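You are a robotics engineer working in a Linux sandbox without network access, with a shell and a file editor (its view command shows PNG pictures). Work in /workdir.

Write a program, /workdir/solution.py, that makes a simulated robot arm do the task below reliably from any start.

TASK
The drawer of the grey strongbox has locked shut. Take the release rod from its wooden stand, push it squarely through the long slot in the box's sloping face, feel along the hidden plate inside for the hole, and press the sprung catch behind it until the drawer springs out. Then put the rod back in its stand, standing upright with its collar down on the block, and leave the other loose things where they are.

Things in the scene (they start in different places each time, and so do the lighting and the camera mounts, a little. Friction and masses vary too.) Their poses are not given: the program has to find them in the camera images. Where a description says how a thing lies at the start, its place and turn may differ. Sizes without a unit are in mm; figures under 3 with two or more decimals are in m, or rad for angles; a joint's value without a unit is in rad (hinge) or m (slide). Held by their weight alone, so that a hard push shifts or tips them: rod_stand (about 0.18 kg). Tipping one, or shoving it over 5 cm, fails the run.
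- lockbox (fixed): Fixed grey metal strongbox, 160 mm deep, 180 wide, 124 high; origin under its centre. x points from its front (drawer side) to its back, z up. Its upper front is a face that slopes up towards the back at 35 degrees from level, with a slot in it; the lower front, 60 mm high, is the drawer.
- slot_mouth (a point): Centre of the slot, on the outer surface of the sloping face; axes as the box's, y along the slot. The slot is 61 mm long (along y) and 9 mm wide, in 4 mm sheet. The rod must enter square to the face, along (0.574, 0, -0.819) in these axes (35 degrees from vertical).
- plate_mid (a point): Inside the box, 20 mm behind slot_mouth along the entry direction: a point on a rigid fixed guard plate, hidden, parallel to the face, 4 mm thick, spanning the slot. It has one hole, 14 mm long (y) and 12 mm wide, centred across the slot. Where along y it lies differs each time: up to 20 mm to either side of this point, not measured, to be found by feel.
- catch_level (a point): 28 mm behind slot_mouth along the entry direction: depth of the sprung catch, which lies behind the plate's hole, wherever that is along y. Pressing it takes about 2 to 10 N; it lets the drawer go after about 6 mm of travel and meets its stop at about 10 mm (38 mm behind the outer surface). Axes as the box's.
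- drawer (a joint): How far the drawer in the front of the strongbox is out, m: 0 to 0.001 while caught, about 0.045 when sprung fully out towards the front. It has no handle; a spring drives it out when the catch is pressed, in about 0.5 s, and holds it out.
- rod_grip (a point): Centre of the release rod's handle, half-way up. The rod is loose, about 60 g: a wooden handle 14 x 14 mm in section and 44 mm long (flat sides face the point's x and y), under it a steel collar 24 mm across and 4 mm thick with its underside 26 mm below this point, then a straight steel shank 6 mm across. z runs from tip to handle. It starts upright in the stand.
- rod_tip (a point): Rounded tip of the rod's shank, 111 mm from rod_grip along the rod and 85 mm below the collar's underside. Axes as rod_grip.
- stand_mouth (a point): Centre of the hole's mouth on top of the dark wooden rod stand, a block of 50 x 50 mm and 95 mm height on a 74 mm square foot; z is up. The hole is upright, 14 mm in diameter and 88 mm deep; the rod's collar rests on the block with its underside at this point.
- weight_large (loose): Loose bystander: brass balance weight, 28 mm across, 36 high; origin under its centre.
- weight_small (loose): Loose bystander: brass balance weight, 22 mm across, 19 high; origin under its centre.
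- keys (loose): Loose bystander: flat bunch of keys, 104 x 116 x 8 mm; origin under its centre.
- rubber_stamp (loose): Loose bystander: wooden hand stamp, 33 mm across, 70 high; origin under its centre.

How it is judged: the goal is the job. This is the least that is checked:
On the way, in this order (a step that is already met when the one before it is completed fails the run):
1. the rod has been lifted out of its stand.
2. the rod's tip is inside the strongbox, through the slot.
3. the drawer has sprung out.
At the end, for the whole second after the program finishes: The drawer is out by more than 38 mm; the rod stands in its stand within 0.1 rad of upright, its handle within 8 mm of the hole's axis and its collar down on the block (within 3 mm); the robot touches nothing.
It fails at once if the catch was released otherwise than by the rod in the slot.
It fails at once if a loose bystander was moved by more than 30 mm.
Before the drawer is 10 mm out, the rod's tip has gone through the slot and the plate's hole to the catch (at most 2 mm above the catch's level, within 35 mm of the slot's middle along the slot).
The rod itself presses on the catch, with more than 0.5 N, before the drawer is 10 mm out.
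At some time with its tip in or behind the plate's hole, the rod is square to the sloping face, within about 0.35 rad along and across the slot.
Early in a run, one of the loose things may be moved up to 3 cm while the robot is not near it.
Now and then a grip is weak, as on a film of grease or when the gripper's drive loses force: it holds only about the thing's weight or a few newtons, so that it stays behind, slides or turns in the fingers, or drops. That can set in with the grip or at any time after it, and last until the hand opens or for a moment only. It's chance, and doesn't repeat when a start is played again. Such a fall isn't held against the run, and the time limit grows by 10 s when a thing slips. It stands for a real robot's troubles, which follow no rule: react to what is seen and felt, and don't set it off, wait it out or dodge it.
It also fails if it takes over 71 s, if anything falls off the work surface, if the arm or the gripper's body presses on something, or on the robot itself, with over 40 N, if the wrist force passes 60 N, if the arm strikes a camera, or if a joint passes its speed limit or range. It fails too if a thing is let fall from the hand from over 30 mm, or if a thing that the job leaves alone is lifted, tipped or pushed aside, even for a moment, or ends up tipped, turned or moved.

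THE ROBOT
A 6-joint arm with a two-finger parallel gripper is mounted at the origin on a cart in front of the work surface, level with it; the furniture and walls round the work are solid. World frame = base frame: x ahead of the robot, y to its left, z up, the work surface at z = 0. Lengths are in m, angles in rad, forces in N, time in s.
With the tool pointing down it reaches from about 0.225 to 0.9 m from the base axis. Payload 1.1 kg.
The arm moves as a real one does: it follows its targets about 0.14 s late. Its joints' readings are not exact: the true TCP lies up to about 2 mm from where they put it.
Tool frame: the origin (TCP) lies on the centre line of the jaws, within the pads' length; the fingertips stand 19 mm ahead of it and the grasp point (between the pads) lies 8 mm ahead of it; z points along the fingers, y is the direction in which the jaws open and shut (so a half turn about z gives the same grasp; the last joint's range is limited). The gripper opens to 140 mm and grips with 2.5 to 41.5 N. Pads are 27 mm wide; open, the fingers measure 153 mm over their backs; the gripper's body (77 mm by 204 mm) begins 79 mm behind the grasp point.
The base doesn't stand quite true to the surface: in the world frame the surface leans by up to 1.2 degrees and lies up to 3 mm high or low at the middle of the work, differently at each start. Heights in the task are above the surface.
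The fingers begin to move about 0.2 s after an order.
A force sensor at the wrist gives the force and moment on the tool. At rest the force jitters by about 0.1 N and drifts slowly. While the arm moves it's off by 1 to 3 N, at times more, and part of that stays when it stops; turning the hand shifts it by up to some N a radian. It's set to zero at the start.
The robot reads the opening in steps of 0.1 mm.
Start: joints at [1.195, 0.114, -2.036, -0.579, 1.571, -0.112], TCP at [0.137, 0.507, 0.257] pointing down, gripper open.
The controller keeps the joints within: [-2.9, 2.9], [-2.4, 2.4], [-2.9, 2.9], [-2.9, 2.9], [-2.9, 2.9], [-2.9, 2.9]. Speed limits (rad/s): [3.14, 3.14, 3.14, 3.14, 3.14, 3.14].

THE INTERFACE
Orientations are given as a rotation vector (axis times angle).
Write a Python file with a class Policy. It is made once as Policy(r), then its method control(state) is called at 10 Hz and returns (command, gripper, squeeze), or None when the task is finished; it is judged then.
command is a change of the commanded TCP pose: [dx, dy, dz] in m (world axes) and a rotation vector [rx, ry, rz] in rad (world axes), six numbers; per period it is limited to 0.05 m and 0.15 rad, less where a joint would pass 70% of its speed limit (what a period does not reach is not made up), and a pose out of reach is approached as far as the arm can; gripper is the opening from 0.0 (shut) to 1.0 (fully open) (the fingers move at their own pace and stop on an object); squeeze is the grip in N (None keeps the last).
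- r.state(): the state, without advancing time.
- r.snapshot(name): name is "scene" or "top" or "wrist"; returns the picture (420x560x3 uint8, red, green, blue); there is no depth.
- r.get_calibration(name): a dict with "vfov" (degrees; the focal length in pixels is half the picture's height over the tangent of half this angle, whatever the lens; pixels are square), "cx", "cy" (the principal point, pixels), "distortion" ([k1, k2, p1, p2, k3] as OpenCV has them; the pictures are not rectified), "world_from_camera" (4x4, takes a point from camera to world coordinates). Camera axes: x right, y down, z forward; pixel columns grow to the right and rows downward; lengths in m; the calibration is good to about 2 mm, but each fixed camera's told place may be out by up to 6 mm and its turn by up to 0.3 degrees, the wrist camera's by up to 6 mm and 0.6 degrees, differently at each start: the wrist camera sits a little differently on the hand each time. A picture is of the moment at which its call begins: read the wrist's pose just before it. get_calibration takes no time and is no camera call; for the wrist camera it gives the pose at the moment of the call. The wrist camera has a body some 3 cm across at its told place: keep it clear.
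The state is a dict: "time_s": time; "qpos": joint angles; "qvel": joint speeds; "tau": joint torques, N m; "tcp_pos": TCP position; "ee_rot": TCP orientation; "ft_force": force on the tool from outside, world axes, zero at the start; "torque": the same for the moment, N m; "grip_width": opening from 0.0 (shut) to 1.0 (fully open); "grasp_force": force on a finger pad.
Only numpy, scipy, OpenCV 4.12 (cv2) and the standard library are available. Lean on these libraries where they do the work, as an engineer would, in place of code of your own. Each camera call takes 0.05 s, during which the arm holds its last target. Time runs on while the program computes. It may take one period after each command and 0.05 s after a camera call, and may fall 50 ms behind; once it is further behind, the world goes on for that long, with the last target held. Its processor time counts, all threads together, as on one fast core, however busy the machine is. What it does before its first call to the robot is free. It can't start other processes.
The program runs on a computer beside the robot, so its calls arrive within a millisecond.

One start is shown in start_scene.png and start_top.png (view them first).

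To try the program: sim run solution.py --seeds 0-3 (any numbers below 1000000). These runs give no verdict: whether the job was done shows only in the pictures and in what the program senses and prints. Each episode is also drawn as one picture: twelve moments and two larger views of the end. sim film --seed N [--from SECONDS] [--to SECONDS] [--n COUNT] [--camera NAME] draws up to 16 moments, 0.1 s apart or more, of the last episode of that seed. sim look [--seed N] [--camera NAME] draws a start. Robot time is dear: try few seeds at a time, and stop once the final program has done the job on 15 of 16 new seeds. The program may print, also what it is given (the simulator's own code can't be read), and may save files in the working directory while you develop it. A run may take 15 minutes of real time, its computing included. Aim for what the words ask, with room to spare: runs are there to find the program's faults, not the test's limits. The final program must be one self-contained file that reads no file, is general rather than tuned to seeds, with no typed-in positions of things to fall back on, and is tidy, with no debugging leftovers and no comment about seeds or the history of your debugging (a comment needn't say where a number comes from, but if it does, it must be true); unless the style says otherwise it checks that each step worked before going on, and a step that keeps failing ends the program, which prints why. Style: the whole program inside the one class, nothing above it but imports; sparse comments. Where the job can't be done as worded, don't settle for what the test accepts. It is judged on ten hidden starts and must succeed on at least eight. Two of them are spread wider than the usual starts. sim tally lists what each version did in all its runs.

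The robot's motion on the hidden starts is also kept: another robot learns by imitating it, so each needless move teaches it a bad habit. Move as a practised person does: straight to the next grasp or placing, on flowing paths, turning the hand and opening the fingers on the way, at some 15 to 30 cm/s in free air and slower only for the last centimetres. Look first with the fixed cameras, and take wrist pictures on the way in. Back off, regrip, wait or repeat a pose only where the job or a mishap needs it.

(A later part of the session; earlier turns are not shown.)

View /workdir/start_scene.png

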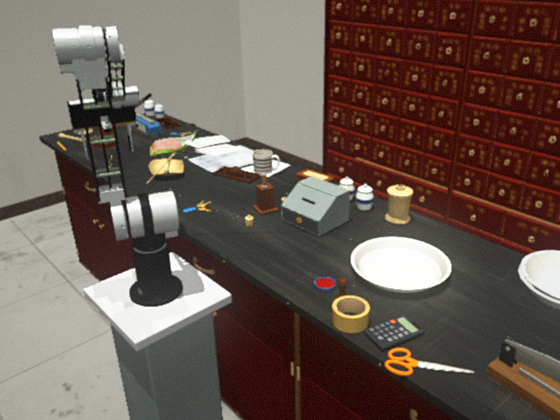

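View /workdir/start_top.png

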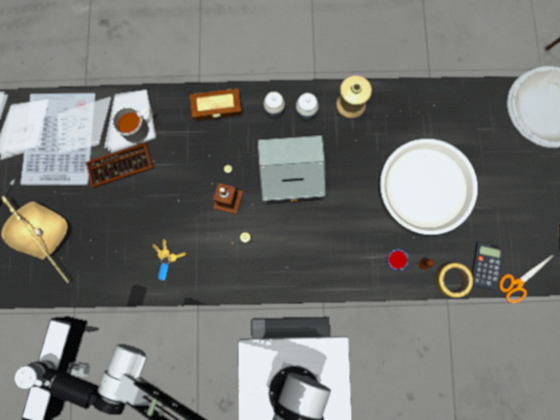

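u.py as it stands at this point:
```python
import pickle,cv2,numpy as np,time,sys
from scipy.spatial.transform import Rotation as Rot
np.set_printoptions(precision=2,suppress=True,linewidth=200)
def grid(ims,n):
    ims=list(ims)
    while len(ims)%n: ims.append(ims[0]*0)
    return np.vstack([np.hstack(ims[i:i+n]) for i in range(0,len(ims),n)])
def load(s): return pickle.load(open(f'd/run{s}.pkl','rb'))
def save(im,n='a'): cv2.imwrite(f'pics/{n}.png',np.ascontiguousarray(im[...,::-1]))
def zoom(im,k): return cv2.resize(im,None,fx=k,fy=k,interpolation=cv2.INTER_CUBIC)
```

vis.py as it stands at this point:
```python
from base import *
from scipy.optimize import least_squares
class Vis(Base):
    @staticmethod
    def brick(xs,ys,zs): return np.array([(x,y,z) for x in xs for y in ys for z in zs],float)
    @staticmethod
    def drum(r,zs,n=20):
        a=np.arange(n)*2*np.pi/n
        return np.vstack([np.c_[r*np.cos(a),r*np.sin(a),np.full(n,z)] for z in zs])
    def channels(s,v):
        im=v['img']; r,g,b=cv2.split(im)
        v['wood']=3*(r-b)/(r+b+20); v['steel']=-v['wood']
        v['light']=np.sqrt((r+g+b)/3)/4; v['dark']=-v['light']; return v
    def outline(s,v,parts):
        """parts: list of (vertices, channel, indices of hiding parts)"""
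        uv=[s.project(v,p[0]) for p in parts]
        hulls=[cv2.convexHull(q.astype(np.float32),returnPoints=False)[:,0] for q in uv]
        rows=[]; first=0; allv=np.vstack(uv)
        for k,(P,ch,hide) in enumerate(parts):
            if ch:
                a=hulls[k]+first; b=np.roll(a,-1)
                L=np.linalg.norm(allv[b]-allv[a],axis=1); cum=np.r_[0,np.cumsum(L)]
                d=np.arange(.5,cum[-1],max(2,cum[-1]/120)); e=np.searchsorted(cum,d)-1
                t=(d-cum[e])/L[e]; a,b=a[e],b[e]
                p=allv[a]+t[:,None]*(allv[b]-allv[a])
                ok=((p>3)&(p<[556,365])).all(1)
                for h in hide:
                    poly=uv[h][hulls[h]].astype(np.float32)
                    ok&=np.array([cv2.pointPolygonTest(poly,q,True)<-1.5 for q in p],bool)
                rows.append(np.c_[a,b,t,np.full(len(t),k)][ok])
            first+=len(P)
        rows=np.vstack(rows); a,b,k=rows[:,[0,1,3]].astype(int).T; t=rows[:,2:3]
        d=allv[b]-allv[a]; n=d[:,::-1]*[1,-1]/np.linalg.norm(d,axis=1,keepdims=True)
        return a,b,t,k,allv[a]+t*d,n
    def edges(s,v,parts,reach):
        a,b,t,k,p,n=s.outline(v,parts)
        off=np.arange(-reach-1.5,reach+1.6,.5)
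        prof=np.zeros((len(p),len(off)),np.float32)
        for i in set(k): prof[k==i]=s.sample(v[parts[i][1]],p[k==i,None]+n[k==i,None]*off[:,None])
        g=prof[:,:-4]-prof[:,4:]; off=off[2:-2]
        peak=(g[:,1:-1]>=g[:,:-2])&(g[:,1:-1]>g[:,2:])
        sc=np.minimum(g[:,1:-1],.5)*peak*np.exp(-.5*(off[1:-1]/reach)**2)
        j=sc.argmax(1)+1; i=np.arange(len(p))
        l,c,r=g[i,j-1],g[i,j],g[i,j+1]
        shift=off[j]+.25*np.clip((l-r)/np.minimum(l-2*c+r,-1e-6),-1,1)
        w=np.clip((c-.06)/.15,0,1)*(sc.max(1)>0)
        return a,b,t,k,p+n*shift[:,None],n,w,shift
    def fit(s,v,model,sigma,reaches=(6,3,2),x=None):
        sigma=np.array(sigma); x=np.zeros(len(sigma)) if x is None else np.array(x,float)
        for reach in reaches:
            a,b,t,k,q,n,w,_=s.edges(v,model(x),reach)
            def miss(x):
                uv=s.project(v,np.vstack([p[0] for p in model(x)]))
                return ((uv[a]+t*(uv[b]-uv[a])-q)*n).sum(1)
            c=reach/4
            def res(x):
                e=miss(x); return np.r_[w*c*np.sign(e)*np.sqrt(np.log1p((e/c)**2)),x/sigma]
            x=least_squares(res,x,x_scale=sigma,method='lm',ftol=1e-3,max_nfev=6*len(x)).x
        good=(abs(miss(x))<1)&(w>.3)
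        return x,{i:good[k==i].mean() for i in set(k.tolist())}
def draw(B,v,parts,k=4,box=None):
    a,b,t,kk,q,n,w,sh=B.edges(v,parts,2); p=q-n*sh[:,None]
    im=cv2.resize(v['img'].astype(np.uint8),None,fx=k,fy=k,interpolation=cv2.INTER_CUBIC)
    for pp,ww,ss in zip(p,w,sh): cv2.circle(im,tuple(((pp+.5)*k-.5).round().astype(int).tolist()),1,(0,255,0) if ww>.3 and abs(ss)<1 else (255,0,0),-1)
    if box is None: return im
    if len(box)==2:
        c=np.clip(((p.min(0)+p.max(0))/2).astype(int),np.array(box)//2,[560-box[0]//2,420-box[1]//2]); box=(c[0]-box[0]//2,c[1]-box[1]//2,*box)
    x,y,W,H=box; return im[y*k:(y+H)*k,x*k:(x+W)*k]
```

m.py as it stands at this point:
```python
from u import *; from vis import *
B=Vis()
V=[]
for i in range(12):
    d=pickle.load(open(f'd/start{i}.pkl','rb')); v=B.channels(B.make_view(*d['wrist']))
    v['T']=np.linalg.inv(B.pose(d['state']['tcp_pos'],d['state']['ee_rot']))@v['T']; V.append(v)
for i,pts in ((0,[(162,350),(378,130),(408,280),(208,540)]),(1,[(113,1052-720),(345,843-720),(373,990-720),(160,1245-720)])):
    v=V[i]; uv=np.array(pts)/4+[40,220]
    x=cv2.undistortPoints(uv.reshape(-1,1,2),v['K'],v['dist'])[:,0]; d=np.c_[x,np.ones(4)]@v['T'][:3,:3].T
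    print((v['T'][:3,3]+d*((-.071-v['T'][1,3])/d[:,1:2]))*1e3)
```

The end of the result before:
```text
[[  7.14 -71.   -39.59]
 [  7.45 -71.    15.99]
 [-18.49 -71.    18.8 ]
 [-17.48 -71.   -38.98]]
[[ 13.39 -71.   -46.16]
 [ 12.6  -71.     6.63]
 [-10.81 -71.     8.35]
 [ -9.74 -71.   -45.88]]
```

```bash
cd /workdir; python3 - <<'E'
s=open('vis.py').read()
s=s.replace("""    def edges(s,v,parts,reach):
        a,b,t,k,p,n=s.outline(v,parts)
""","""    def edges(s,v,parts,reach,roam=0):
        a,b,t,k,p,n=s.outline(v,parts)
        if roam:
            D=np.mgrid[-roam:roam+1:2,-roam:roam+1:2].reshape(2,-1).T.astype(np.float32); sc=0
            for i in set(k):
                q=p[k==i][::2,None].astype(np.float32)+D; m=2*n[k==i][::2,None].astype(np.float32); im=v[parts[i][1]]
                sc=sc+np.clip(s.sample(im,q-m)-s.sample(im,q+m),-.4,.4).sum(0)
            p=p+D[sc.argmax()]
""").replace("reaches=(6,3,2),x=None","reaches=(6,3,2),x=None,roam=0").replace("s.edges(v,model(x),reach)","s.edges(v,model(x),reach,roam); roam=0")
open('vis.py','w').write(s)
E
cat > m.py <<'E'
from u import *; from vis import *
B=Vis()
def hv(st,cal,im):
    v=B.channels(B.make_view(cal,im)); v['T']=np.linalg.inv(B.pose(st['tcp_pos'],st['ee_rot']))@v['T']; v['w']=st['grip_width']*.07; return v
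V=[]
for i in range(12):
    d=pickle.load(open(f'd/start{i}.pkl','rb')); V.append((i,hv(d['state'],*d['wrist'])))
for i in range(3):
    W=[s for s in load(i)['snaps'] if s[0]=='wrist']
    for j in (3,4,5,6): V.append((i,hv(*W[j][1:])))
def pads(x,g,w):
    wt,wb,z0,z1,th,dy,dx=g
    P=np.vstack([B.brick((-wt,wt),(w+dy,w+dy+th),(z1,)),B.brick((-wb+dx,wb+dx),(w+dy,w+dy+th),(z0,))])
    T=B.pose(x[:3],x[3:]); return [(B.apply(T,P*[1,k,1]),'dark',()) for k in (1,-1)]
g=np.array([13,12,-41,18,2,0,0])*1e-3; g0=g.copy(); sig=np.array([.004]*3+[.006]*3)
X=np.array([B.fit(v,lambda x:pads(x,g,v['w']),sig,roam=20)[0] for i,v in V[:12]])
for it in range(4):
    E=[B.edges(v,pads(X[i],g,v['w']),3 if it<2 else 2) for i,v in V]
    def res(z):
        o=[]
        for (i,v),(a,b,t,k,q,n,w,_) in zip(V,E):
            uv=B.project(v,np.vstack([p[0] for p in pads(z[7+6*i:13+6*i],z[:7],v['w'])])); e=((uv[a]+t*(uv[b]-uv[a])-q)*n).sum(1)
            o.append(w*.5*np.sign(e)*np.sqrt(np.log1p(4*e*e)))
        return np.r_[np.concatenate(o),z[7:]/np.tile(sig,12),(z[:7]-g0)/.005]
    z=least_squares(res,np.r_[g,X.ravel()],x_scale=.003,method='lm').x; g=z[:7]; X=z[7:].reshape(-1,6)
    print(g*1e3)
print(X*1e3,X.mean(0)*1e3)
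save(grid([draw(B,v,pads(X[i],g,v['w']),2,(50,230,400,140)) for i,v in V[:12]+V[12::4]],3))
E
python3 m.py
```

View /workdir/pics/a.png

```text
[ 11.92  12.06 -37.53  17.27   2.61   0.12   0.09]
[ 11.96  12.08 -37.28  16.9    2.63   0.1   -0.03]
[ 11.97  12.08 -37.26  16.91   2.62   0.11  -0.04]
[ 11.97  12.09 -37.26  16.91   2.62   0.11  -0.04]
[[-4.46  1.   -1.54 11.54 -0.7   2.56]
 [-3.57 -4.83 -0.71  5.51  0.47  1.34]
 [-5.47  0.12  1.04 -1.37  0.52  8.64]
 [-0.81 -0.53 -2.33  9.01 -1.95  3.53]
 [-0.14 -0.56  4.8   5.92 -1.81 -2.18]
 [ 3.07  0.84  2.86  4.33 -0.66  8.46]
 [-1.28  1.16 -4.23  7.97 -2.2   1.18]
 [-1.51 -2.18 -1.2   3.78 -2.65 -1.02]
 [-2.48 -2.6  -1.04  0.24 -0.22  8.6 ]
 [-0.98  1.84 -1.34  3.09  1.38  3.73]
 [-4.67 -4.53  3.07  8.51  0.18  0.75]
 [-5.78  1.33  2.25 -0.54 -3.68  3.86]] [-2.34 -0.75  0.14  4.83 -0.94  3.29]
```

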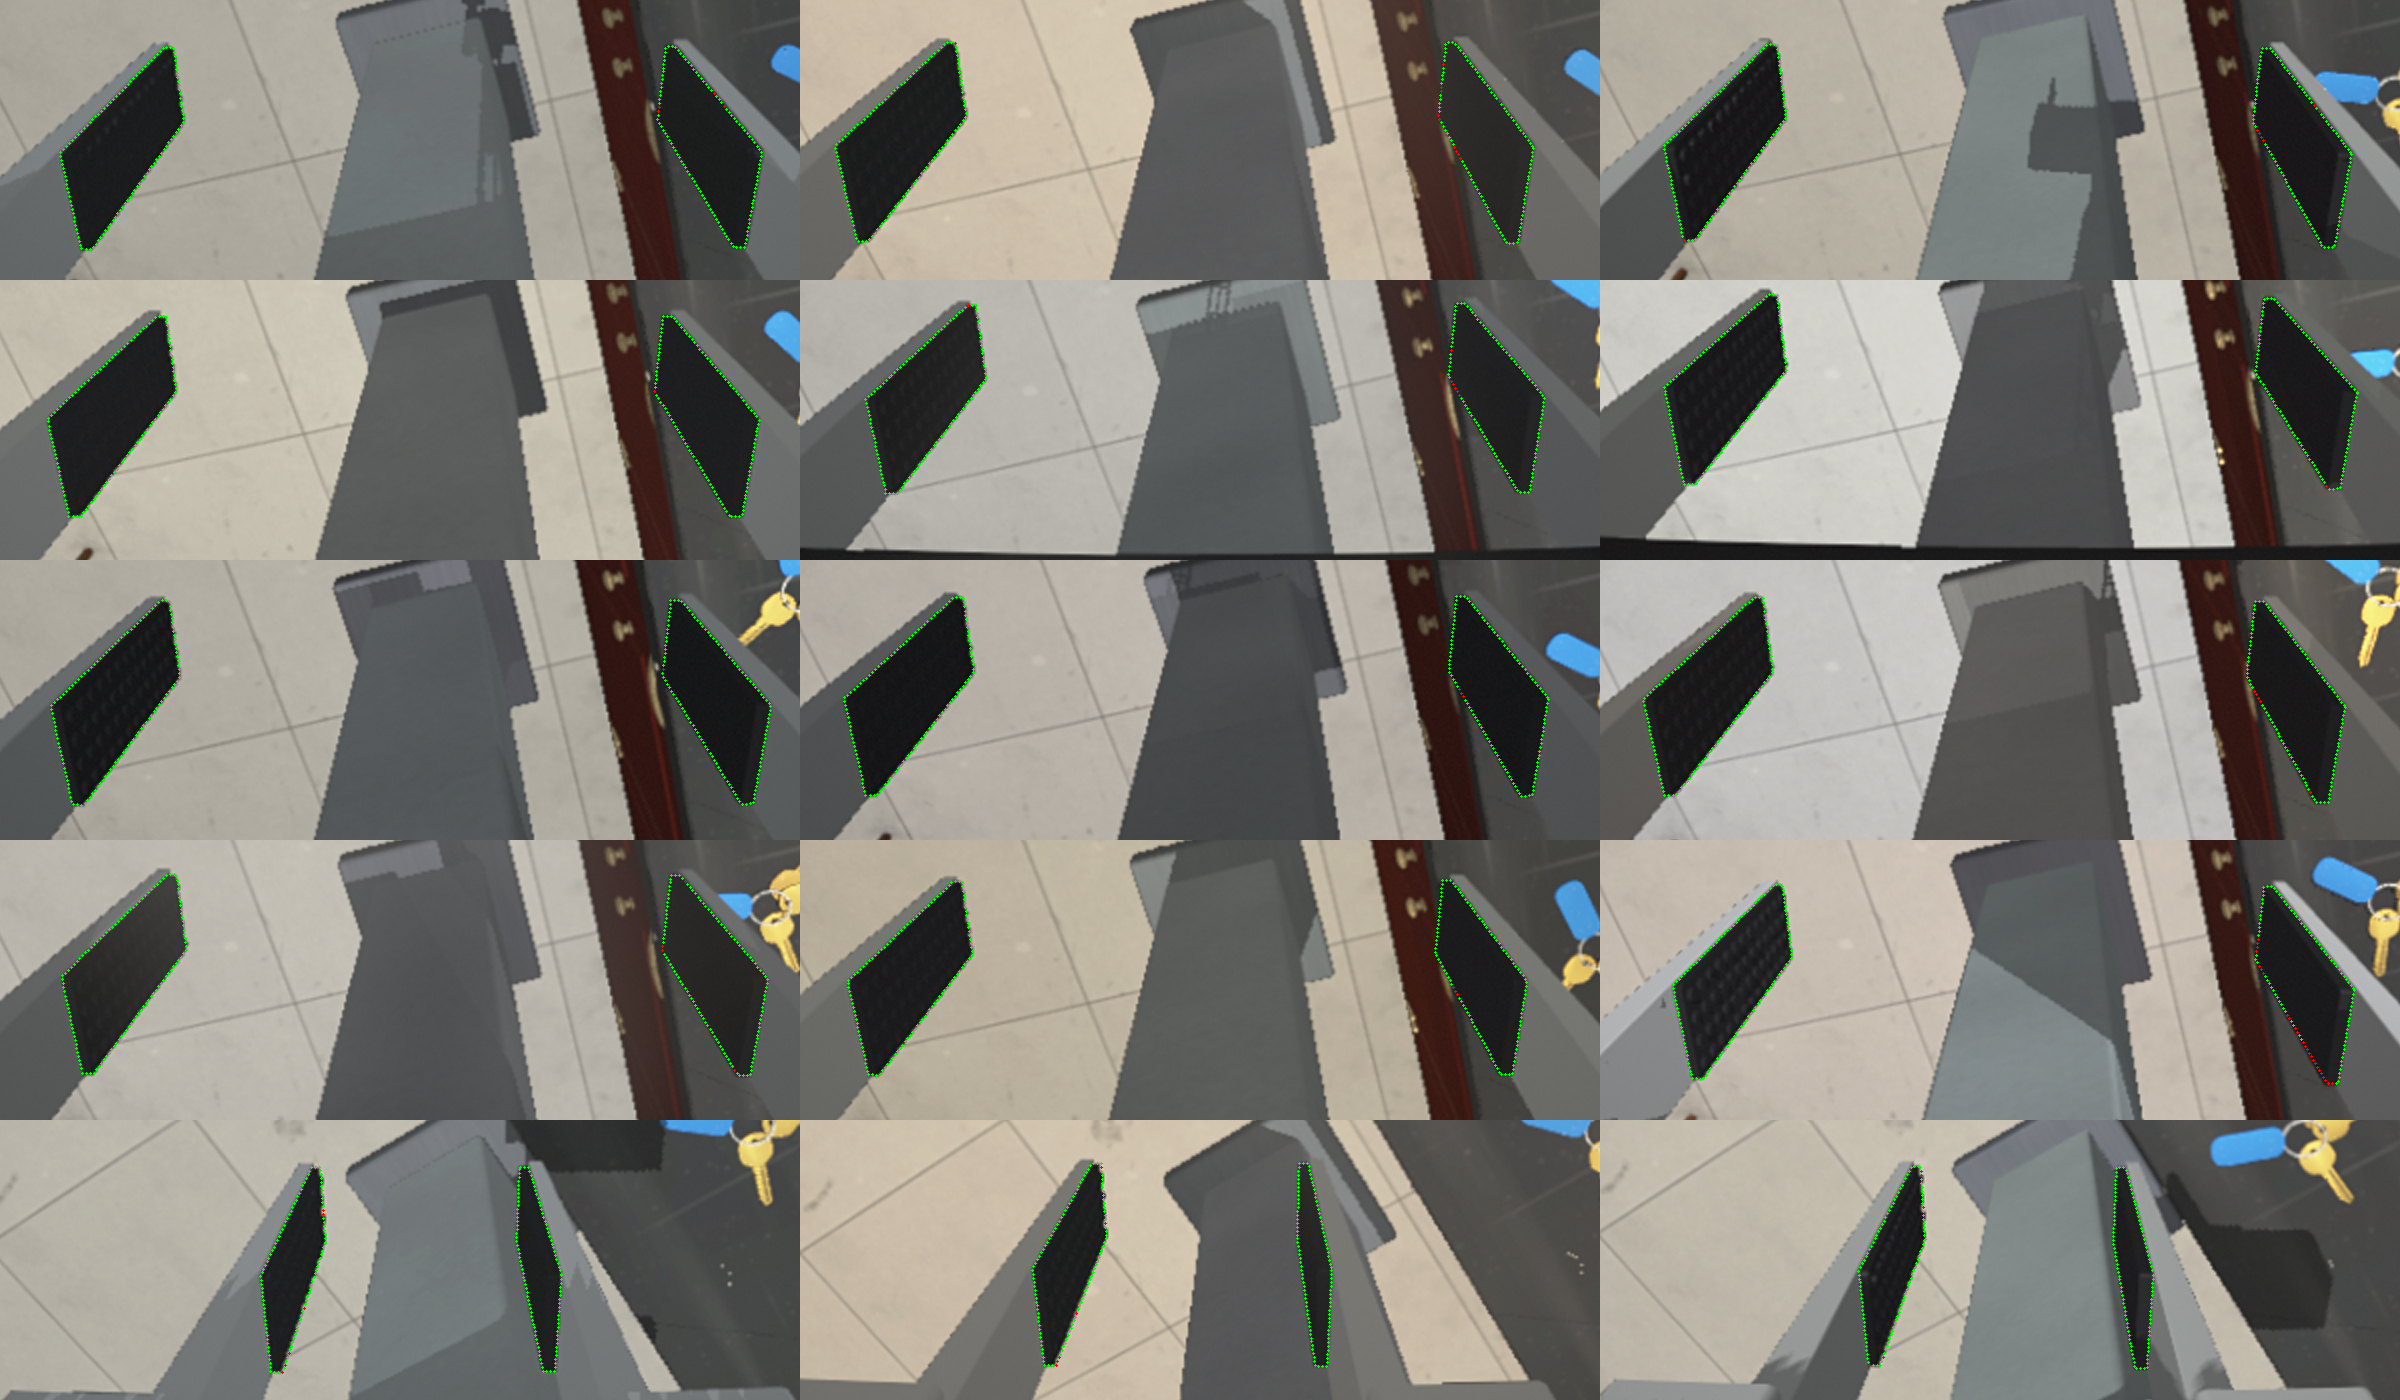

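```bash
cd /workdir; cat > m.py <<'E'
from u import *; from vis import *
B=Vis()
def pads(T,w,ch='dark'):
    P=B.brick((-.012,.012),(w+.0001,w+.0027),(-.0373,.0169))
    return [(B.apply(T,P*[1,k,1]),ch,()) for k in (1,-1)]
def fingers(v):
    w=v['w'];P=np.vstack([B.brick((-.0135,.0135),(w,w+.007),(.019,)),B.brick((-.016,.016),(w,w+.016),(-.07,))])
    return [(B.apply(v['hand'],P*[1,k,1]),None,()) for k in (1,-1)]
def views(i):
    S=load(i)['snaps']; V=[]
    for n,st,cal,im in S:
        v=B.channels(B.make_view(cal,im,B.pose(st['tcp_pos'],st['ee_rot']))); v['w']=st['grip_width']*.07; V.append(v)
    v=V[2]; x,q=B.fit(v,lambda x:pads(v['hand']@B.pose(x[:3],x[3:]),v['w']),[.004]*3+[.006]*3,roam=20)
    M=np.linalg.inv(v['hand']@B.pose(x[:3],x[3:]))@v['T']
    for v in V[2:]: v['T']=v['hand']@M
    return V
def stand(v,T,Rd,g):
    fh,fw,bw,cr,capr,capz,hw=g
    return [(B.apply(T,B.brick((-fw,fw),(-fw,fw),(-.095,-.095+fh))),'wood',(1,3,5,6)),(B.apply(T,B.brick((-bw,bw),(-bw,bw),(-.095+fh,0))),'wood',(0,3,5,6)),
      (B.apply(Rd,B.drum(cr,(0,.004))),'steel',(3,5,6)),(B.apply(Rd,B.brick((-hw,hw),(-hw,hw),(.004,.048))),'wood',(5,6)),(B.apply(Rd,B.drum(capr,(capz,))),'steel',())]+fingers(v)
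g=np.array([8,37,25,12,5.2,48.5,7])*1e-3
ims=[];obs=[];X=[];T0=[]
for i in range(3):
    V=views(i); p=B.spot_stand(*V[:2]); W=V[2:]
    T=B.pose([*p,.095],(0,0,[.37,.3,.03][i])); y0=[.65,.08,0][i]
    def mod(x,v,g,T=T,y0=y0):
        S=T@B.pose(x[:3],x[3:6]); return stand(v,S,S@B.pose((x[6],x[7],0),(0,0,y0+x[8]-np.arctan2(T[1,0],T[0,0]))),g)
    for j in (5,6,7,9,12,14):
        t=time.process_time();x,q=B.fit(W[j],lambda x:mod(x,W[j],g),[.02,.02,.005,.012,.012,.2,.002,.002,.2],roam=30,reaches=(5,3,2,2))
        print(i,j,x*1e3,np.array(list(q.values())),round(time.process_time()-t,3)); ims.append(draw(B,W[j],mod(x,W[j],g),2,(180,180))); obs.append((i,W[j],mod,x))
    X.append(x)
save(grid(ims,6))
E=[B.edges(v,mod(x,v,g),2) for i,v,mod,x in obs]
def res(z):
    o=[]
    for (i,v,mod,_),(a,b,t,k,q,n,w,_) in zip(obs,E):
        uv=B.project(v,np.vstack([p[0] for p in mod(z[7+9*i:16+9*i],v,z[:7])])); e=((uv[a]+t*(uv[b]-uv[a])-q)*n).sum(1)
        o.append(w*.5*np.sign(e)*np.sqrt(np.log1p(4*e*e)))
    return np.r_[np.concatenate(o),(z[:7]-g)/.005]
z=least_squares(res,np.r_[g,np.ravel(X)],x_scale=.003,method='lm').x;print(z[:7]*1e3,'\n',z[7:].reshape(3,-1)*1e3)
# box, slot frame with box axes
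def box(v,T,g):
    lo,up,back,hw,sw,sl=g; c,s_=np.cos(np.radians(35)),np.sin(np.radians(35))
    P=np.array([(x,y,z) for y in(-hw,hw) for x,z in[(-lo*c,-lo*s_),(up*c,up*s_),(back,up*s_)]])
    S=np.array([(u*c,y,u*s_) for u in(-sw,sw) for y in (-sl,sl)])
    return [(B.apply(T,P),'light',(2,3,4)),(B.apply(T,S),'dark',(2,3,4)),(B.apply(v['hand'],B.drum(.008,(-.03,.115))),None,())]+fingers(v)
g=np.array([56,56,114,90,4.5,30.5])*1e-3; ims=[];obs=[];X=[]
for i in range(3):
    V=views(i); c,yaw=B.spot_slot(V[0]); W=V[2:]; T=B.pose(c,(0,0,yaw))
    def mod(x,v,g,T=T): return box(v,T@B.pose(x[:3],x[3:6]),g)
    for j in (28,29,30,32,33,37):
        t=time.process_time();x,q=B.fit(W[j],lambda x:mod(x,W[j],g),[.02,.02,.005,.012,.012,.05],roam=16,reaches=(8,5,3,2))
        print(i,j,x*1e3,np.array(list(q.values())),round(time.process_time()-t,3));  obs.append((i,W[j],mod,x))
    X.append(x)
for rc in (8,5,2):
  E=[B.edges(v,mod(X[i],v,g),rc) for i,v,mod,x in obs]
  def res(z):
    o=[]
    for (i,v,mod,_),(a,b,t,k,q,n,w,_) in zip(obs,E):
        uv=B.project(v,np.vstack([p[0] for p in mod(z[6+6*i:12+6*i],v,z[:6])])); e=((uv[a]+t*(uv[b]-uv[a])-q)*n).sum(1)
        o.append(w*.5*np.sign(e)*np.sqrt(np.log1p(4*e*e)))
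    return np.r_[np.concatenate(o),(z[:6]-g)/.005]
  z=least_squares(res,np.r_[g,np.ravel(X)],x_scale=.003,method='lm').x;g=z[:6];X=z[6:].reshape(3,-1)
print(g*1e3,'\n',X*1e3)
save(grid([draw(B,v,mod(X[i],v,g),2,(260,240)) for i,v,mod,x in obs[::2]+obs[5::6]],4),'b')
E
OMP_NUM_THREADS=1 python3 m.py
```

View /workdir/pics/a.png

View /workdir/pics/b.png

```text
0 5 [ -2.44  -3.2    6.65   3.53   0.13   1.83  -0.33  -0.01 -25.51] [0.97 1.   1.   0.47 1.  ] 0.032
0 6 [ -2.88  -2.07   8.01   6.96  -4.27   6.09   0.11   0.12 172.41] [0.96 1.   1.   0.29 1.  ] 0.038
0 7 [  -3.03   -1.63    6.6     3.53   -0.19    8.38   -0.08   -0.09 -144.  ] [0.99 1.   1.   0.68 1.  ] 0.033
0 9 [-3.16 -1.51  6.59  2.6  -0.48  7.06  0.03 -0.08 92.32] [0.96 1.   1.   0.35 1.  ] 0.036
0 12 [ -3.01  -1.23   6.36   1.9    0.44   5.59  -0.14  -0.19 147.56] [0.97 1.   1.   0.3  1.  ] 0.042
0 14 [  -2.71   -1.24    6.87    3.23    2.21    4.06   -0.25   -0.14 -265.43] [0.96 1.   1.   0.51 0.91] 0.053
1 5 [  5.    -2.88   0.15   5.43  14.59  -0.83   0.21   0.22 137.72] [0.97 1.   1.   0.65 1.  ] 0.033
1 6 [  4.6   -1.66   0.54   0.68  12.39  -1.37   0.32  -0.14 120.78] [0.97 1.   1.   0.66 1.  ] 0.033
1 7 [  4.47  -1.     0.75  -2.82  14.63  -1.19   0.21  -0.35 -53.79] [0.96 1.   1.   0.77 1.  ] 0.039
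1 9 [  4.38  -0.88   0.51  -3.03  14.67  -0.15   0.19  -0.25 -53.11] [0.99 1.   1.   0.73 1.  ] 0.034
1 12 [  4.4   -0.58   0.32  -4.59  14.48   0.04   0.17  -0.45 -85.97] [0.96 1.   1.   0.61 1.  ] 0.038
1 14 [  4.28  -0.3   -0.07  -6.39  12.89   0.73   0.1   -0.6  -78.21] [0.97 1.   0.93 0.58 1.  ] 0.036
2 5 [-0.78 -6.33  5.52  9.76 -4.88 36.45 -0.62  0.75 99.79] [0.97 1.   1.   0.19 0.84] 0.039
2 6 [ -1.29  -4.67   7.32   7.87  -6.2   36.81  -0.26   0.36 -76.37] [0.96 1.   0.8  0.28 0.73] 0.042
2 7 [ -1.86  -4.06   4.57   7.06  -0.36  39.02  -0.2   -0.13 -17.36] [0.97 1.   1.   0.57 1.  ] 0.034
2 9 [-2.61 -3.72  4.07  4.7  -1.78 43.74 -0.15 -0.35 15.76] [0.96 1.   1.   0.48 1.  ] 0.051
2 12 [ -2.75  -3.63   3.44   6.37  -2.28  43.12  -0.23  -0.09 -53.88] [0.97 1.   1.   0.58 1.  ] 0.033
2 14 [ -2.86  -3.35   3.58   5.61  -2.48  41.62  -0.37  -0.21 -44.28] [0.99 1.   0.98 0.57 0.94] 0.033
[ 9.25 36.49 25.02 12.1   5.16 48.13  6.36] 
 [[ -2.62  -1.88   8.41   3.7   -3.43   5.75   0.2    0.06 -23.56]
 [  5.54  -1.53   3.27  -0.54  18.46  -1.01  -0.14   0.05  31.54]
 [ -1.1   -4.14   7.38   9.29   1.06  39.63  -0.32   0.21 -22.85]]
0 28 [-5.39  0.45  4.45  6.55  3.15  1.83] [0.69 0.6 ] 0.026
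0 29 [-4.53 -0.89  2.65 10.65  3.38  1.02] [0.7  0.92] 0.018
0 30 [-4.35 -0.2   2.58  5.9   7.85 -2.59] [0.95 0.92] 0.017
0 32 [-4.38 -0.21  2.51  2.89  6.67 -5.1 ] [1.   0.96] 0.018
0 33 [-4.05 -0.12  1.98  3.2   3.2  -5.06] [0.96 0.69] 0.019
0 37 [-4.08  0.26  2.31 -1.29  9.32 -8.56] [0.95 0.67] 0.02
1 28 [ 0.59 -8.65  1.87  7.49 27.73  2.62] [0.78 0.52] 0.023
1 29 [ 0.76 -8.24  1.67  2.54 25.66 -0.02] [0.99 0.93] 0.019
1 30 [ 1.04 -8.58  1.12 -1.14 21.83 -2.91] [0.99 1.  ] 0.017
1 32 [ 1.21 -8.97  0.72  3.08 20.1  -0.75] [0.85 1.  ] 0.018
1 33 [ 1.22 -8.99  0.43  5.93 17.8   3.37] [0.94 1.  ] 0.017
1 37 [ 1.24 -8.67  0.88  0.5  24.34 -1.22] [0.98 1.  ] 0.018
2 28 [-5.9  -3.8   2.14 12.24  0.23  4.67] [0.73 0.52] 0.027
2 29 [-5.17 -4.45  0.97 15.84  8.67  6.11] [0.93 0.94] 0.02
2 30 [-5.12 -3.94  0.61  8.24  8.54  0.09] [0.98 0.94] 0.019
2 32 [-4.66 -3.31 -0.62  1.71  5.49 -2.19] [0.96 1.  ] 0.02
2 33 [-4.61 -3.15 -0.77  1.62  4.79 -3.7 ] [0.92 0.93] 0.022
2 37 [-4.71 -3.03 -0.57  5.52  8.87 -0.86] [0.95 0.93] 0.021
[ 56.97  51.98 114.72  89.62   3.94  29.9 ] 
 [[-4.48 -0.23  4.03  6.8   3.94 -2.03]
 [ 0.91 -8.74  2.31  2.41 18.31 -0.33]
 [-5.17 -3.5   1.7   5.84  3.42 -0.13]]
```

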